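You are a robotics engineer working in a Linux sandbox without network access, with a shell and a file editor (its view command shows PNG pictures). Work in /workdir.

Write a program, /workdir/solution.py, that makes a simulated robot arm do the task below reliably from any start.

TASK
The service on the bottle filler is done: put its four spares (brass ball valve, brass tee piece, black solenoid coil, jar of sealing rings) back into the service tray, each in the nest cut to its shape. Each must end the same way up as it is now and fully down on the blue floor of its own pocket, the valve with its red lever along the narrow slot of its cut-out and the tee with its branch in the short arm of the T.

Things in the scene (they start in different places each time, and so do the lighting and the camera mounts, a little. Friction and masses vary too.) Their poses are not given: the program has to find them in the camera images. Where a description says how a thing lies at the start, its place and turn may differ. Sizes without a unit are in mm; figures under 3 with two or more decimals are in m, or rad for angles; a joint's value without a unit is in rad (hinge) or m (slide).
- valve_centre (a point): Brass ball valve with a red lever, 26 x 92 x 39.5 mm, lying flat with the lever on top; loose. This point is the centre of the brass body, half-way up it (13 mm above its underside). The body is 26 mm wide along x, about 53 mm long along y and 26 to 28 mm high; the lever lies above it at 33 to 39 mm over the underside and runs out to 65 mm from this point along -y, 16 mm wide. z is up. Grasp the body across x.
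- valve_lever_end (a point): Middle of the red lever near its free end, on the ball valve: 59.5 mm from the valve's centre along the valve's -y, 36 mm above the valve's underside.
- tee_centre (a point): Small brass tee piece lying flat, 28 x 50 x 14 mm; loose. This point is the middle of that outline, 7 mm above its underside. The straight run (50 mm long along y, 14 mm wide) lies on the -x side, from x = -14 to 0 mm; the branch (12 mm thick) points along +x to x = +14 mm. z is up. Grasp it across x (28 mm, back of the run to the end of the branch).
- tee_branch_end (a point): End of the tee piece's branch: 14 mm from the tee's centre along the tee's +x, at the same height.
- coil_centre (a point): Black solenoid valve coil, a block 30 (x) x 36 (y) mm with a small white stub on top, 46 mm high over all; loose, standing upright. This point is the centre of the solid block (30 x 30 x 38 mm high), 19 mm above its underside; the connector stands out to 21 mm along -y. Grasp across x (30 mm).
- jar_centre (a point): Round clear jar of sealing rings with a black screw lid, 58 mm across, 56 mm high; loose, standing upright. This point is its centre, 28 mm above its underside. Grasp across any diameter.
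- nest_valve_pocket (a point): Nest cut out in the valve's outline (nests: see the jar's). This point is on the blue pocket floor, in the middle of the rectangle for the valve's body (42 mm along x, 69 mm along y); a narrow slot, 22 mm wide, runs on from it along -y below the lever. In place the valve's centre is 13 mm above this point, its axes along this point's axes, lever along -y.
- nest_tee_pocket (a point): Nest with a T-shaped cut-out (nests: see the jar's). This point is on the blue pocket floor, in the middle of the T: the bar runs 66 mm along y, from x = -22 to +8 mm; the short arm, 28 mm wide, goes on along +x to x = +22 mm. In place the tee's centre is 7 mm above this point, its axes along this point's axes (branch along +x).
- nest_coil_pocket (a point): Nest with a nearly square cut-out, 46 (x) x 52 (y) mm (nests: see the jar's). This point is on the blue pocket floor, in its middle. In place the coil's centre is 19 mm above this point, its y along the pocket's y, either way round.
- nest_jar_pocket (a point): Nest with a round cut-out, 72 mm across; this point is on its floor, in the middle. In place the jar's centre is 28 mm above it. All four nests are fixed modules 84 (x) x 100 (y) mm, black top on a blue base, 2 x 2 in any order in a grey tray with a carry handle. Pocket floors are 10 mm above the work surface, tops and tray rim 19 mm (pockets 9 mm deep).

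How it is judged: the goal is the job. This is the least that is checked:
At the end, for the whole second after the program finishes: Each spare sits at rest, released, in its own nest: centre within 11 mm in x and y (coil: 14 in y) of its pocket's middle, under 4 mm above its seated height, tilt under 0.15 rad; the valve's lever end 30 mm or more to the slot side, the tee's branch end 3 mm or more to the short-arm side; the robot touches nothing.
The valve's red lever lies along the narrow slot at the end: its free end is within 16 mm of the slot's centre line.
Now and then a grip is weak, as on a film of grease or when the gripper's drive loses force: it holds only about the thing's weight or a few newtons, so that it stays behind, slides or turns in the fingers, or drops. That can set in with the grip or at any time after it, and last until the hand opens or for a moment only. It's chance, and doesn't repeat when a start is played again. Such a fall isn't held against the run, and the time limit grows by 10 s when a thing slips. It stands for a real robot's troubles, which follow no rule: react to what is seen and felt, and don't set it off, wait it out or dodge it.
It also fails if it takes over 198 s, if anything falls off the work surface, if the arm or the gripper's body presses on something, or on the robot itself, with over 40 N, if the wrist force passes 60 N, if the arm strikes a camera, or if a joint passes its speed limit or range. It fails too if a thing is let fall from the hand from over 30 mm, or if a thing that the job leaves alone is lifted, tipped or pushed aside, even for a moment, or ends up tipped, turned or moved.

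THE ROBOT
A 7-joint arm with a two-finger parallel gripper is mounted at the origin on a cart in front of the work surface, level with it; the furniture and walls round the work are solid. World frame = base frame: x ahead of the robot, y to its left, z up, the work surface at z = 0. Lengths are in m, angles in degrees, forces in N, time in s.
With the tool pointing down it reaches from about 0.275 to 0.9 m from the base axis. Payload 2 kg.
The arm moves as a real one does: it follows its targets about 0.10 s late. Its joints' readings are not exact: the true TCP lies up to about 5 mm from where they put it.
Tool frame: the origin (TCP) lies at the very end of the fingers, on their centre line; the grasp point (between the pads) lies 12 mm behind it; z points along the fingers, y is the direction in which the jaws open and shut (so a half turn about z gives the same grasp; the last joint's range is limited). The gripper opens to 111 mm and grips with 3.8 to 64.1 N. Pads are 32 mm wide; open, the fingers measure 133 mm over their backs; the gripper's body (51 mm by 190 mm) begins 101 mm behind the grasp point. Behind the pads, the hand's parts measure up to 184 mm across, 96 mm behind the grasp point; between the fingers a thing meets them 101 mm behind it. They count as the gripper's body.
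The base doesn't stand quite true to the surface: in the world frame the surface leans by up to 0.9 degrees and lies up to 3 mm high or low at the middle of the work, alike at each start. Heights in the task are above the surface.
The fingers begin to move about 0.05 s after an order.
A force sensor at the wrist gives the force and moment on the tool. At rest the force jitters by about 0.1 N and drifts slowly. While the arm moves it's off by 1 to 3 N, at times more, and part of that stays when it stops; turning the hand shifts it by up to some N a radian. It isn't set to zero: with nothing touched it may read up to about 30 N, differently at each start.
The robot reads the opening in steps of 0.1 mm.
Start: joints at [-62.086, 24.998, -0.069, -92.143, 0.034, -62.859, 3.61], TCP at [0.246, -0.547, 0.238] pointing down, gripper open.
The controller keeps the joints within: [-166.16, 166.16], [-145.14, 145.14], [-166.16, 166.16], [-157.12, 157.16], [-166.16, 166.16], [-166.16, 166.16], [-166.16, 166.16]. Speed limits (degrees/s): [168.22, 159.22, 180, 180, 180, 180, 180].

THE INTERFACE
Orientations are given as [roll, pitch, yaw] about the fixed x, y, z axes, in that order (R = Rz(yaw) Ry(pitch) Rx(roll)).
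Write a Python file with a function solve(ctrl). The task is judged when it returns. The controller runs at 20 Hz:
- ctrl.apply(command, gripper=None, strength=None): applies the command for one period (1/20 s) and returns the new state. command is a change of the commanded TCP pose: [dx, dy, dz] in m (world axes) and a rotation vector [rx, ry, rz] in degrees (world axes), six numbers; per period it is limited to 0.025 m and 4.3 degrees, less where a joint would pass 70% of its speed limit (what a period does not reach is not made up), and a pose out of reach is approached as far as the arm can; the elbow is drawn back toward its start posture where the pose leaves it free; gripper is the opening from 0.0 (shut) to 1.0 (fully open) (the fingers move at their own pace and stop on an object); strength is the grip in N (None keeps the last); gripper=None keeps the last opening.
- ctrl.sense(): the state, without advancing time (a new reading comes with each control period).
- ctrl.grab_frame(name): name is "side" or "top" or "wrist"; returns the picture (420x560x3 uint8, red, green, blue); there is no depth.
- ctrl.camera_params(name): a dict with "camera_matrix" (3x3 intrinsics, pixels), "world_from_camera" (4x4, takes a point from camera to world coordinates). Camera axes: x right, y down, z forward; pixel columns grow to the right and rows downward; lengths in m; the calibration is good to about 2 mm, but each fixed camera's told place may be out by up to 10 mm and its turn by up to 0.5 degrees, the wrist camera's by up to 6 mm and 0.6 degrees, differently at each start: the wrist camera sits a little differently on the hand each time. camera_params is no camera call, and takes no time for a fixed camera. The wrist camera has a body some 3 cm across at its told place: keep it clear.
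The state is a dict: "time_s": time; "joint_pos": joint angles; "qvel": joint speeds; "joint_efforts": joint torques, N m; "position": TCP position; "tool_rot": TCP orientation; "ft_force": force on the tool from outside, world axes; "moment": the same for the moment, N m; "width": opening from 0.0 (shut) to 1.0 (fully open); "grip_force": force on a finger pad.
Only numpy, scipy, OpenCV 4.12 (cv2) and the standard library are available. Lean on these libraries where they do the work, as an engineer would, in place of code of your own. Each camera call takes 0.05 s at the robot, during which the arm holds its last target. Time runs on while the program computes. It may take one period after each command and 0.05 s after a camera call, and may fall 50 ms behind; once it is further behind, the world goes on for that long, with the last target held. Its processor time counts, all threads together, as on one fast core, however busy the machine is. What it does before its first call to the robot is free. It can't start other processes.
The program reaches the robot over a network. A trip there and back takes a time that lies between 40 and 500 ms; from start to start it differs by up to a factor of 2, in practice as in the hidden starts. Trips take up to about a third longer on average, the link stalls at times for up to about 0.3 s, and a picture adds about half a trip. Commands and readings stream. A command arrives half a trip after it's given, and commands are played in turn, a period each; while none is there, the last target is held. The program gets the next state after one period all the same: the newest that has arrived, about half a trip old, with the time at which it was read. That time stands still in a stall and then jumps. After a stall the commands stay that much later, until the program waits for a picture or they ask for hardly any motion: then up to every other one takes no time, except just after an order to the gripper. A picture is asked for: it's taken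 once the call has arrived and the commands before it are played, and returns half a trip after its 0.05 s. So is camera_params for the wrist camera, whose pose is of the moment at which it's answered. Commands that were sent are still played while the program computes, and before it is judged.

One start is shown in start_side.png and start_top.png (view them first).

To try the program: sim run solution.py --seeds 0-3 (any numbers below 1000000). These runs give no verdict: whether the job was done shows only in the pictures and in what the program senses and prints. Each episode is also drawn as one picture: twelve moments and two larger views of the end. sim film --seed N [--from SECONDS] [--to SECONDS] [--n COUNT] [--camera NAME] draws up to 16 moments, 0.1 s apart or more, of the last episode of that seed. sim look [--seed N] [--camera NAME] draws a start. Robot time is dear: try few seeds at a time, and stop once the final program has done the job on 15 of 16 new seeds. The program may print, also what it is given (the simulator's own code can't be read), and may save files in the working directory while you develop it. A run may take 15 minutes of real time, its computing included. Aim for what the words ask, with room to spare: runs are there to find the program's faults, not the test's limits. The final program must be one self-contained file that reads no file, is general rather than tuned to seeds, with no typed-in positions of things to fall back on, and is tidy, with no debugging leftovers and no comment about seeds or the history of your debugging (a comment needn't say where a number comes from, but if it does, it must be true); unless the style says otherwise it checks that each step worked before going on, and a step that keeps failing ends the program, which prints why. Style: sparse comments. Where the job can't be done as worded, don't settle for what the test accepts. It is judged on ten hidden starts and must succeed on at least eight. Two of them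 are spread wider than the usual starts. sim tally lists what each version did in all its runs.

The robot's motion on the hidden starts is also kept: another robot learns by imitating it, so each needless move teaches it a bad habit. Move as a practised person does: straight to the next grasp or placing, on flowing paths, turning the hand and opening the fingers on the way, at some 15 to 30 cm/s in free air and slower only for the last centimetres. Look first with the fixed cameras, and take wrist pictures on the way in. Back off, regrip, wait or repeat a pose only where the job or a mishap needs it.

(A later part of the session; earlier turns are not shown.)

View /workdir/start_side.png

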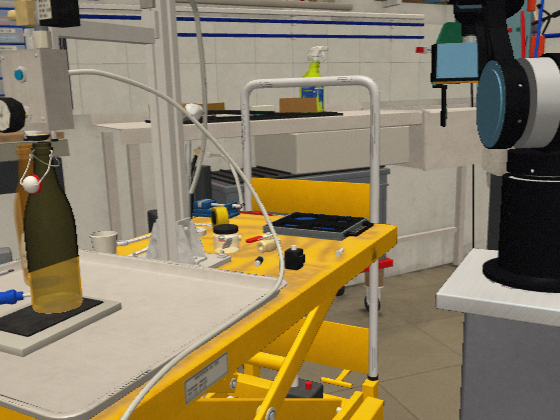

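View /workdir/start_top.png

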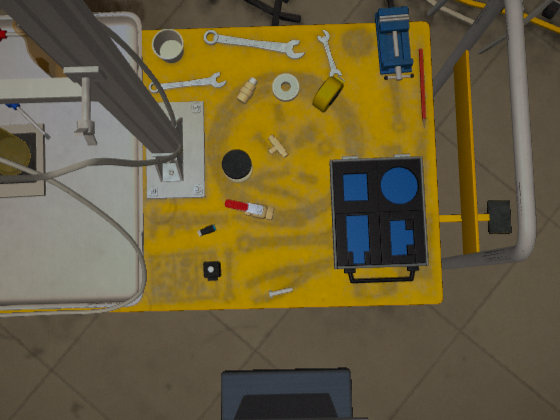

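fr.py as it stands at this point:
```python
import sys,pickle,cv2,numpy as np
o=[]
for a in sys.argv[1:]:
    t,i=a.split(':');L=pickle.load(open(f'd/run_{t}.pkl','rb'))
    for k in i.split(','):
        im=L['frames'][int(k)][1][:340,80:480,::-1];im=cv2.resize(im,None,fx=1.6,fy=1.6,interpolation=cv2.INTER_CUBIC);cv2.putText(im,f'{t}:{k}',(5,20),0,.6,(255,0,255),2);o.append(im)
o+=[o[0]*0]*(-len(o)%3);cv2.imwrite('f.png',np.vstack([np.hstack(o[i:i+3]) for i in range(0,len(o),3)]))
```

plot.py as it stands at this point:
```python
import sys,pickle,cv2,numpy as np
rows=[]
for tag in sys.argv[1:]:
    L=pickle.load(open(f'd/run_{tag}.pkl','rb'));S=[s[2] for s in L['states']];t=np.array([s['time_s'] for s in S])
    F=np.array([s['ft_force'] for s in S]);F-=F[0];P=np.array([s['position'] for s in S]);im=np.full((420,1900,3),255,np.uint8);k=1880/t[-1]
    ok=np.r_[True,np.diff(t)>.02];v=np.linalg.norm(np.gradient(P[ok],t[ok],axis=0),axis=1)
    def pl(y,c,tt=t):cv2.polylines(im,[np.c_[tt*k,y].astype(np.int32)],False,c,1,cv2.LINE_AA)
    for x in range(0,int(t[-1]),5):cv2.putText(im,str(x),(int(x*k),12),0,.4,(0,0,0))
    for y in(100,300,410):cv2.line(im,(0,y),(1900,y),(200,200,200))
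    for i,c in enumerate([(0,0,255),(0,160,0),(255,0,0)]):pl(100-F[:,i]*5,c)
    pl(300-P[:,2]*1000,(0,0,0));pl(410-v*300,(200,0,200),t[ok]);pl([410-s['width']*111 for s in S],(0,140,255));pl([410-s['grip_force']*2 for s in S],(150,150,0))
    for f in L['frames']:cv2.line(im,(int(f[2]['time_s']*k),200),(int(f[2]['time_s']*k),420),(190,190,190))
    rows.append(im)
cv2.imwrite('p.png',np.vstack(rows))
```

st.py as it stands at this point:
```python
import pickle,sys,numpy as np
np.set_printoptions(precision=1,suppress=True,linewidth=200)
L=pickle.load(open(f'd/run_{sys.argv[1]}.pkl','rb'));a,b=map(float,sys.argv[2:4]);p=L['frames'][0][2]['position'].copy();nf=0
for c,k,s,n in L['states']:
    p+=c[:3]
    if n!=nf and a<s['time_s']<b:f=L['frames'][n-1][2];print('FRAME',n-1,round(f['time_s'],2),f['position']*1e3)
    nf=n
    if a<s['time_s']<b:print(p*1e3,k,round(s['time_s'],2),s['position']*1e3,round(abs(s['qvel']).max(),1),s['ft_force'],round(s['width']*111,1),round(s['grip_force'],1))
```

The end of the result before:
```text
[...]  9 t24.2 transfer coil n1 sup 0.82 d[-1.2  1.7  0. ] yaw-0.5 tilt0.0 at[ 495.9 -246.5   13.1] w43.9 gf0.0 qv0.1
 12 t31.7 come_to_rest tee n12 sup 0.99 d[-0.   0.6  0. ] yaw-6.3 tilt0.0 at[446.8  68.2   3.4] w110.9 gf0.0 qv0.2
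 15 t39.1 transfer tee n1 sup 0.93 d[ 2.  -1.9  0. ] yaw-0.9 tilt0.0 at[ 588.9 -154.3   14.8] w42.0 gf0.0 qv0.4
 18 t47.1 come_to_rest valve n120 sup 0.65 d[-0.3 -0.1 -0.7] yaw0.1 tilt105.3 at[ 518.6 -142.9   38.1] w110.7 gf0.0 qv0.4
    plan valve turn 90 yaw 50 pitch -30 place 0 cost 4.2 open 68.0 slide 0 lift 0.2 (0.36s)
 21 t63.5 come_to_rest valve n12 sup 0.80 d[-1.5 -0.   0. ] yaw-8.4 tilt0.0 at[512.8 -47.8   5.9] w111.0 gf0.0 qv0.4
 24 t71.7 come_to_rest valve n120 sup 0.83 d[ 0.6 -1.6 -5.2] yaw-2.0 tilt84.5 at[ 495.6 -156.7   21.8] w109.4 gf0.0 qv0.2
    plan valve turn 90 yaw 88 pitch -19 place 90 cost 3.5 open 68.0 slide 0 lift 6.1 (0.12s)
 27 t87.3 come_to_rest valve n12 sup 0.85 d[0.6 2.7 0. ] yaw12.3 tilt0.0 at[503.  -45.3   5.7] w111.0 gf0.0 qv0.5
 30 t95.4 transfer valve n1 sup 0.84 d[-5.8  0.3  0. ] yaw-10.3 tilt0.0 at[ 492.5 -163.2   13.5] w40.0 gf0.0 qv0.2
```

```bash
cd /workdir; python3 fr.py 386096:5,6,7 363567:28,29,30 369469:18,19,6; python3 plot.py 369469 363567; grep -A40 "== 363567" show.txt | tail -9
```

View /workdir/f.png

View /workdir/p.png

```text
 27 t87.3 come_to_rest valve n12 sup 0.85 d[0.6 2.7 0. ] yaw12.3 tilt0.0 at[503.  -45.3   5.7] w111.0 gf0.0 qv0.5
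    plan valve turn 0 yaw 12 pitch 0 place 6 cost 1.9 open 41.0 slide 0 lift 0.0 (0.04s)
 28 t90.1 confirm valve n1 sup 0.86 d[-0.7 -0.8  0. ] yaw0.5 tilt0.0 at[502.3 -46.1   5.7] w41.0 gf0.0 qv0.4
 29 t93.6 in_hand valve n10 sup 0.51 d[ 1.2 -0.2 17.1] yaw-0.0 tilt5.3 at[ 497.6 -161.4   27.5] w24.7 gf19.9 qv0.3
 30 t95.4 transfer valve n1 sup 0.84 d[-5.8  0.3  0. ] yaw-10.3 tilt0.0 at[ 492.5 -163.2   13.5] w40.0 gf0.0 qv0.2
 31 t97.0 review valve n4 sup 0.83 d[1.1 0.9 0. ] yaw0.6 tilt0.0 at[ 493.6 -162.3   13.5] w111.0 gf0.0 qv0.4
 31 t97.0 review tee n4 sup 0.92 d[-0.1  1.2  0. ] yaw0.2 tilt0.0 at[ 588.8 -153.1   14.8] w111.0 gf0.0 qv0.4
 31 t97.0 review coil n4 sup 0.91 d[0.5 0.9 0. ] yaw1.3 tilt0.0 at[ 496.3 -245.7   13.1] w111.0 gf0.0 qv0.4
 31 t97.0 review jar n4 sup 0.79 d[ 0.4 -0.1  0. ] yaw-1.0 tilt0.0 at[ 595.2 -235.6   14.6] w111.0 gf0.0 qv0.4
```

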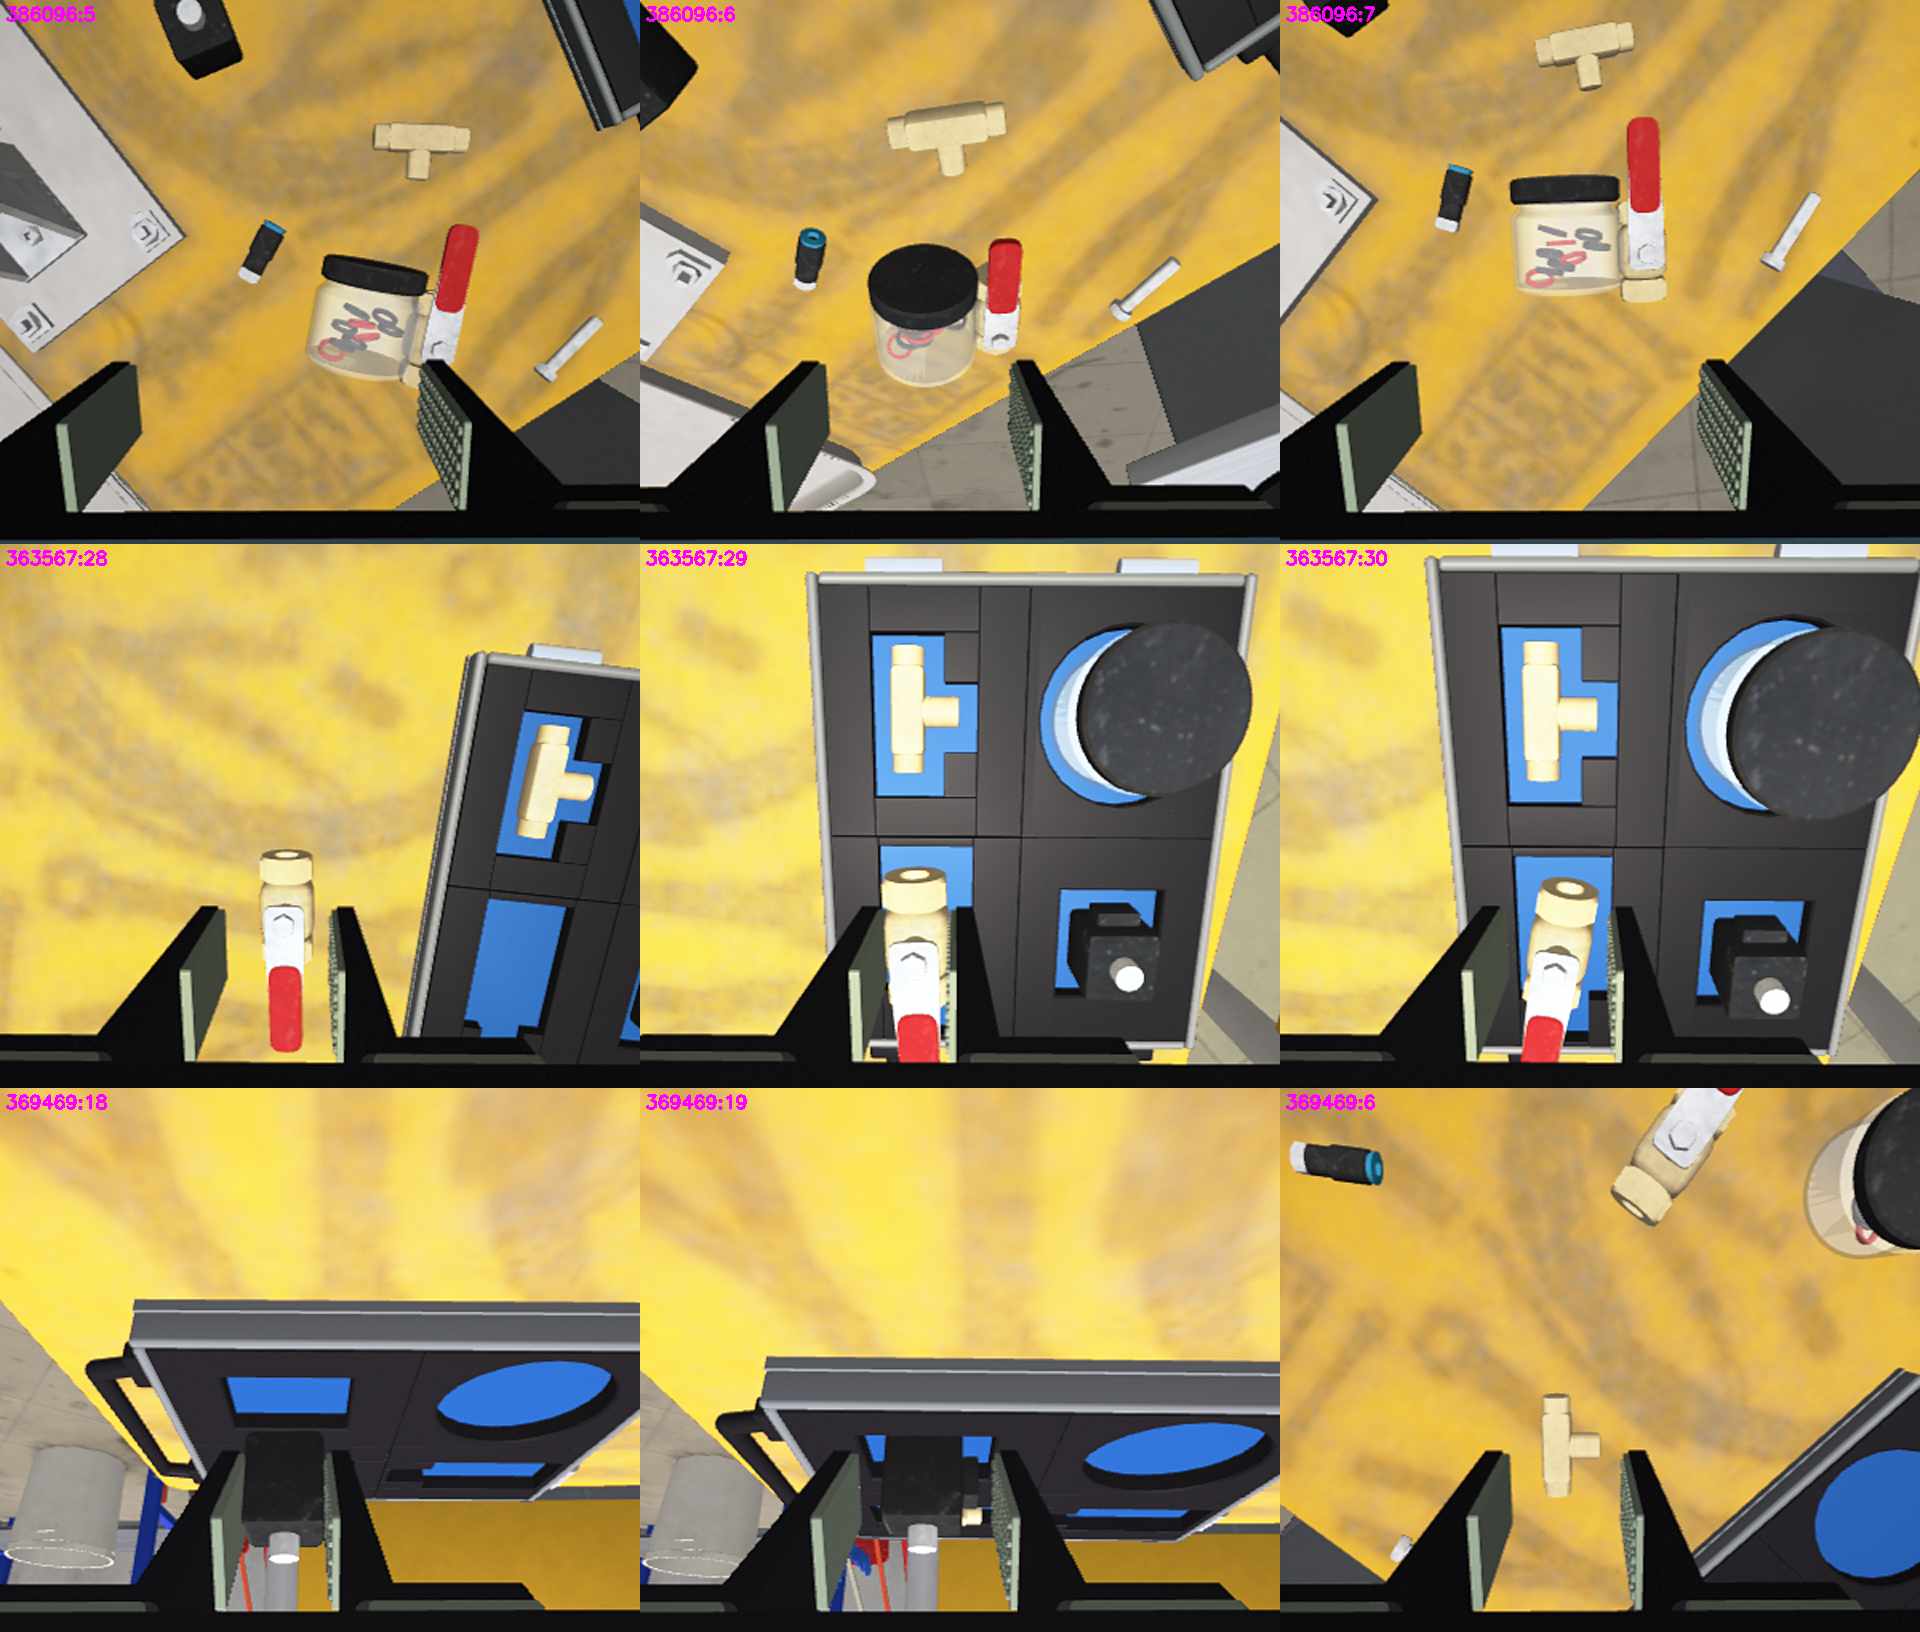

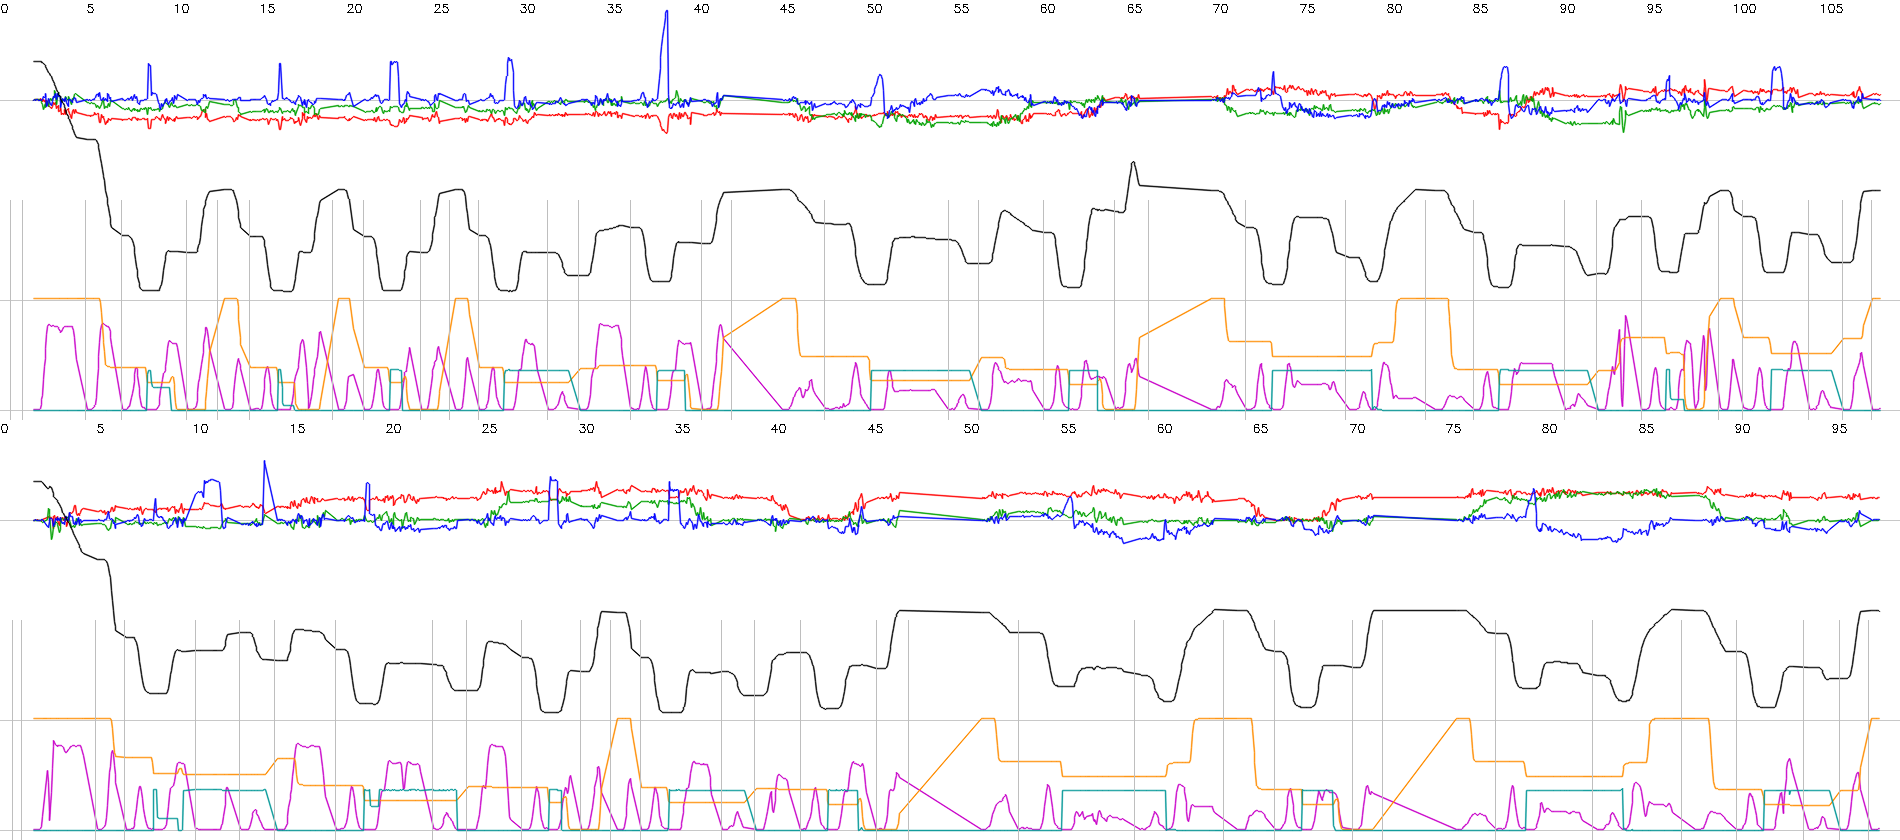

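```bash
cd /workdir; python3 - <<'E'
import pickle,numpy as np
np.set_printoptions(precision=1,suppress=True,linewidth=200)
for tag,a,b in(('369469',92.4,94.2),):
  L=pickle.load(open(f'd/run_{tag}.pkl','rb'))
  for c,k,s,n in L['states']:
    if a<s['time_s']<b:print(c[:3]*1e3,c[3:],round(s['time_s'],2),s['position']*1e3,s['tool_rot'],s['joint_pos'])
for tag in ('369469','363567'):
  L=pickle.load(open(f'd/run_{tag}.pkl','rb'))
  print([(round(s['time_s'],1),int(abs(s['qvel']).argmax()+1),int(abs(s['qvel']).max()),int(s['joint_pos'][5])) for c,k,s,n in L['states'] if abs(s['qvel']).max()>100])
E
python3 st.py 369469 15 17.3 | cut -c1-150 | tail -32; python3 -m cProfile -s tottime tl.py 363567:18:valve | head -22
```

```text
[-0.   0.   2.4] [0. 0. 0.] 92.42 [ 570.7 -236.4   26. ] [-180.     1.1  176.9] [ -9.5  44.6 -15.  -95.9  16.7 -40.6 150.2]
[-0.1  0.   3.7] [0. 0. 0.] 92.47 [ 570.7 -236.4   26. ] [-180.     1.1  176.9] [ -9.5  44.6 -15.  -95.9  16.7 -40.6 150.2]
[-0.1  0.   5.1] [0. 0. 0.] 92.53 [ 570.7 -236.4   26. ] [-180.     1.1  176.9] [ -9.5  44.6 -15.  -95.9  16.7 -40.6 150.2]
[-0.1  0.   6.2] [0. 0. 0.] 92.58 [ 570.6 -236.5   26. ] [-180.     1.1  176.9] [ -9.5  44.6 -15.  -95.9  16.7 -40.6 150.2]
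[-0.   0.2  6.9] [0.  0.  0.1] 92.62 [ 570.5 -236.6   25.9] [-179.9    1.   176.9] [ -9.5  44.6 -14.9 -95.9  16.5 -40.6 150.3]
[0.3 0.8 6.9] [0.  0.  0.2] 92.67 [ 570.3 -236.3   25.8] [-179.9    1.   177. ] [ -9.5  44.6 -14.8 -96.   16.4 -40.6 150.5]
[0.9 2.1 6.3] [0.  0.  0.6] 92.72 [ 570.3 -235.9   26. ] [-179.9    1.   177. ] [ -9.6  44.5 -14.6 -96.   16.1 -40.6 150.6]
[1.7 4.  5.3] [0.  0.  1.2] 92.78 [ 570.4 -235.6   27.7] [-180.    1.  177.] [ -9.7  44.3 -14.4 -96.   15.8 -40.7 150.9]
[2.8 6.2 4. ] [0.  0.  1.8] 92.83 [ 570.2 -235.6   30.5] [-180.    1.  177.] [ -9.8  44.  -14.3 -96.   15.6 -41.  151.1]
[3.9 8.5 2.7] [-0.   0.   2.5] 92.86 [ 570.  -235.6   32.9] [180.   1. 177.] [ -9.9  43.8 -14.2 -96.   15.4 -41.2 151.2]
[ 4.8 10.4  1.6] [-0.   0.1  3. ] 92.87 [ 569.8 -235.7   33.5] [180.   1. 177.] [ -9.9  43.7 -14.2 -96.   15.4 -41.2 151.3]
[ 5.4 11.8  0.8] [-0.   0.1  3.4] 92.87 [ 569.8 -235.7   33.5] [180.   1. 177.] [ -9.9  43.7 -14.2 -96.   15.4 -41.2 151.3]
[ 5.8 12.5  0.4] [-0.   0.1  3.7] 93.03 [ 569.1 -236.1   53.8] [-180.     1.   177.1] [ -9.9  41.9 -14.2 -95.8  14.3 -43.1 152. ]
[ 5.9 12.7  0.3] [-0.   0.1  3.7] 93.08 [ 570.1 -235.7   61.3] [-179.9    1.1  177.5] [ -9.8  41.3 -14.1 -95.6  13.9 -43.8 152. ]
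[ 5.9 12.7  0.3] [-0.   0.1  3.7] 93.13 [ 571.7 -233.8   68. ] [-179.9    1.2  178.1] [ -9.7  40.7 -14.  -95.5  13.4 -44.3 151.9]
[ 5.9 12.7  0.3] [-0.   0.1  3.7] 93.18 [ 573.9 -231.1   72.5] [-179.9    1.3  178.8] [ -9.6  40.3 -13.8 -95.4  13.2 -44.6 151.8]
[ 5.9 12.7  0.3] [-0.   0.1  3.7] 93.2 [ 574.5 -230.2   73.6] [-179.9    1.3  179.1] [ -9.5  40.2 -13.7 -95.4  13.  -44.7 151.7]
[ 5.9 12.7  0.3] [-0.   0.1  3.7] 93.2 [ 574.5 -230.2   73.6] [-179.9    1.3  179.1] [ -9.5  40.2 -13.7 -95.4  13.  -44.7 151.7]
[ 5.9 12.7  0.3] [-0.   0.1  3.7] 93.2 [ 574.5 -230.2   73.6] [-179.9    1.3  179.1] [ -9.5  40.2 -13.7 -95.4  13.  -44.7 151.7]
[ 5.9 12.7  0.3] [-0.   0.1  3.7] 93.2 [ 574.5 -230.2   73.6] [-179.9    1.3  179.1] [ -9.5  40.2 -13.7 -95.4  13.  -44.7 151.7]
[ 5.8 12.4  0.3] [-0.   0.1  3.6] 93.43 [ 591.3 -189.4   79.7] [-180.     0.8 -169. ] [ -7.7  39.1 -10.2 -95.2   9.4 -45.8 146.9]
[ 5.4 11.6  0.3] [-0.   0.   3.4] 93.48 [ 597.3 -176.4   80.2] [ 180.     0.8 -165.7] [ -7.2  38.9  -9.1 -95.1   8.5 -45.9 145.6]
[ 4.7 10.2  0.2] [-0.  0.  3.] 93.53 [ 601.4 -167.4   80.4] [ 179.9    0.8 -163.9] [ -6.8  38.9  -8.4 -95.1   8.1 -46.  144.9]
[3.8 8.2 0.2] [-0.   0.   2.4] 93.58 [ 603.7 -161.9   80.4] [ 179.8    0.9 -162.8] [ -6.5  38.8  -8.1 -95.    7.9 -46.  144.5]
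[2.8 6.  0.1] [-0.   0.   1.8] 93.63 [ 603.4 -162.5   80.6] [ 180.     0.7 -161.9] [ -6.5  38.8  -8.1 -95.    7.6 -46.1 144. ]
[1.8 3.8 0.1] [-0.   0.   1.1] 93.67 [ 604.1 -161.3   80.7] [-179.8    0.5 -160.3] [ -6.4  38.8  -7.8 -95.    6.9 -46.2 143.1]
[0.9 2.  0. ] [-0.   0.   0.6] 93.72 [ 607.7 -154.1   80.7] [-179.8    0.3 -157.5] [ -6.1  38.8  -7.  -94.8   6.1 -46.4 141.7]
[0.3 0.8 0. ] [-0.   0.   0.2] 93.78 [ 614.7 -139.5   80.8] [-179.9    0.2 -153.4] [ -5.6  38.8  -5.7 -94.5   5.  -46.7 139.9]
[0.1 0.2 0. ] [-0.  0.  0.] 93.83 [ 621.4 -125.1   81. ] [-179.9    0.3 -149.6] [ -5.   38.8  -4.5 -94.2   4.1 -47.  138.3]
[0. 0. 0.] [0. 0. 0.] 93.88 [ 628.  -111.    81.6] [-180.     0.3 -145.8] [ -4.5  38.8  -3.4 -93.8   3.1 -47.3 136.6]
[0. 0. 0.] [0. 0. 0.] 93.93 [634.3 -97.7  82.5] [-179.9    0.3 -142. ] [ -3.9  38.8  -2.3 -93.4   2.1 -47.6 134.9]
[0. 0. 0.] [0. 0. 0.] 93.98 [640.4 -85.   83.4] [-179.9    0.2 -138.4] [ -3.4  38.8  -1.3 -93.    1.2 -48.  133.2]
[(46.0, 7, 103, -24), (46.0, 7, 115, -22), (46.1, 7, 120, -20), (46.1, 7, 100, -18), (46.2, 7, 101, -17), (46.2, 7, 113, -16), (46.3, 7, 119, -15), (46.4, 7, 122, -15), (46.4, 7, 124, -15), (46.5, 7, 124, -15), (46.5, 7, 124, -15), (46.5, 7, 125, -15), (46.6, 7, 125, -16), (46.6, 7, 124, -17), (46.7, 7, 118, -19), (46.7, 7, 105, -21), (46.8, 7, 100, -21)]
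[(51.8, 7, 102, -30), (51.8, 7, 111, -29), (51.8, 7, 113, -28), (51.9, 7, 119, -27), (52.0, 7, 123, -26), (52.0, 7, 123, -25), (52.0, 7, 122, -25), (52.1, 7, 121, -25), (52.1, 7, 110, -26), (52.2, 7, 104, -26), (76.5, 7, 103, -34), (76.5, 7, 104, -34), (76.6, 7, 104, -34), (76.6, 7, 104, -34), (76.7, 7, 103, -34), (76.7, 7, 100, -35)]
[487.  -13.4   8.3] {} 15.78 [486.6 -13.9   9.5] 2.6 [-13.7  21.9   2.5] 43.0 0.0
[487.  -13.4   8.3] {} 15.83 [486.8 -13.9   9.3] 2.0 [-13.7  21.8   2.7] 43.0 0.0
[487.  -13.4   8.3] {} 15.88 [486.9 -13.9   9.2] 1.9 [-13.6  22.1   2.8] 43.0 0.0
[487.  -13.4   8.3] {} 15.94 [486.8 -13.9   9.2] 1.9 [-13.9  22.    2.8] 43.0 0.0
[487.  -13.4   8.3] {} 15.97 [486.7 -13.9   9.2] 2.0 [-13.9  22.    2.9] 43.0 0.0
[487.  -13.4   8.3] {} 16.02 [486.7 -13.9   9.1] 1.9 [-13.9  21.9   2.8] 38.3 0.0
[487.  -13.4   8.3] {} 16.07 [486.9 -13.8   9.1] 1.9 [-14.4  22.3   4.4] 27.6 20.0
[487.  -13.4   8.3] {} 16.12 [487.  -13.9   9.1] 1.8 [-15.7  22.4   9.3] 27.6 20.0
[487.  -13.4   8.4] {} 16.15 [487.  -13.9   9.1] 1.9 [-15.9  22.8  10. ] 27.6 20.0
[487.  -13.4   8.9] {} 16.2 [487.  -13.9   9.1] 1.7 [-15.9  22.6  10.1] 27.6 20.0
[487.  -13.4  10.2] {} 16.27 [487.1 -13.9   9.1] 1.6 [-13.3  21.7   3.1] 27.8 11.2
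[487.  -13.4  12.6] {} 16.31 [487.1 -13.9   9. ] 1.7 [-13.9  22.    3.2] 27.9 3.8
[487.  -13.4  16.3] {} 16.36 [487.2 -13.8   8.9] 1.7 [-13.8  22.    3. ] 27.9 2.3
[487.  -13.6  21.3] {} 16.43 [487.2 -13.8   8.7] 1.6 [-13.7  22.    3. ] 27.9 2.1
[486.9 -14.2  27.1] {} 16.48 [487.2 -13.8   8.6] 1.6 [-13.9  22.1   3.1] 27.9 2.1
[486.7 -15.9  32.9] {} 16.53 [487.2 -13.8   8.6] 1.6 [-13.9  22.    3.2] 27.9 2.1
[486.2 -19.1  38.1] {} 16.55 [487.3 -13.8   8.6] 1.5 [-13.9  22.1   3.2] 27.9 2.1
[485.5 -24.3  42.1] {} 16.57 [487.3 -13.8   8.6] 1.6 [-13.9  22.2   3.1] 27.9 2.1
[484.6 -31.3  44.7] {} 16.62 [487.3 -13.8   8.6] 1.5 [-13.9  22.    2.9] 27.9 2.1
[483.4 -40.1  46.2] {} 16.74 [487.4 -13.8   8.7] 1.4 [-13.6  21.9   2.6] 27.9 2.1
[482.1 -50.1  46.8] {} 16.79 [487.2 -13.9   8.8] 1.9 [-13.4  22.    2.5] 27.9 2.1
[480.6 -60.7  47. ] {} 16.82 [486.9 -13.9   9. ] 3.4 [-13.6  22.2   2.4] 27.9 2.1
[479.2 -71.6  47. ] {} 16.88 [486.3 -13.9   9.8] 6.0 [-13.5  22.6   2.3] 27.9 2.1
[477.7 -82.5  47. ] {} 16.92 [485.8 -13.9  11.5] 8.5 [-13.7  22.1   2.5] 27.9 2.1
[476.3 -93.4  47. ] {} 16.98 [485.4 -14.   16.4] 12.8 [-14.5  22.2   2.1] 26.2 0.3
[ 474.8 -104.3   47. ] {} 17.03 [485.5 -14.2  21.9] 14.0 [-14.2  21.3   1.9] 9.8 0.0
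[ 473.6 -113.    47. ] {} 17.05 [485.7 -14.5  24. ] 14.1 [-14.3  21.5   2.2] 6.8 0.0
[ 472.8 -119.    47. ] {} 17.05 [485.7 -14.5  24. ] 14.1 [-14.3  21.5   2.2] 6.8 0.0
[ 472.4 -122.3   47. ] {} 17.05 [485.7 -14.5  24. ] 14.1 [-14.3  21.5   2.2] 6.8 0.0
[ 472.2 -123.4   47. ] {} 17.22 [487.3 -23.2  43.8] 8.4 [-14.1  23.2   3.6] 0.4 0.0
[ 472.2 -123.4   47.1] {} 17.24 [487.2 -26.3  45.7] 10.0 [-13.4  23.4   3.7] 0.4 0.0
[ 472.2 -123.4   47.6] {} 17.29 [486.2 -34.4  48. ] 13.8 [-14.4  23.3   3.5] 0.4 0.0
363567:18:valve 4.573940401 [ 519.  -142.8   38.9] 104.23425603045601 0.6474803355319708
    0.35274399699999925 (Grip(turn=90, width=0.053, centre=(0, 0), cost=0.0, extra=0.0, righting=True), np.float64(49.98210779331896), np.float64(-29.234265000658), np.float64(0.2509328466416605), np.float64(3.5494888491703542), 0.068, np.float64(0.0), array([506.6, -52.8,   4. ]))
    [ 513.  -149.9   34.    50.   -29.2] [505.6 -52.8  19.5  -0.   50. ] 14.493739850553581 25.000000000000036
         2414191 function calls (2397861 primitive calls) in 6.502 seconds

   Ordered by: internal time

   ncalls  tottime  percall  cumtime  percall filename:lineno(function)
      928    1.286    0.001    1.286    0.001 {matchTemplate}
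     1091    0.464    0.000    0.464    0.000 {dilate}
      133    0.362    0.003    2.387    0.018 solution.py:358(search)
      761    0.178    0.000    0.950    0.001 solution.py:299(find_steps)
    52844    0.168    0.000    0.168    0.000 {method 'reduce' of 'numpy.ufunc' objects}
    15929    0.168    0.000    0.179    0.000 solution.py:178(project)
     4590    0.139    0.000    0.186    0.000 solution.py:22(frame)
     2979    0.100    0.000    0.178    0.000 _decomp_svd.py:16(svd)
      928    0.098    0.000    0.103    0.000 _arraypad_impl.py:85(_pad_simple)
     1856    0.095    0.000    0.097    0.000 _arraypad_impl.py:128(_set_pad_area)
     5220    0.085    0.000    0.085    0.000 {remap}
    88/85    0.085    0.001    0.089    0.001 {built-in method _imp.create_dynamic}
      144    0.084    0.001    2.326    0.016 solution.py:325(fit)
      572    0.075    0.000    0.762    0.001 trf.py:415(trf_no_bounds)
```

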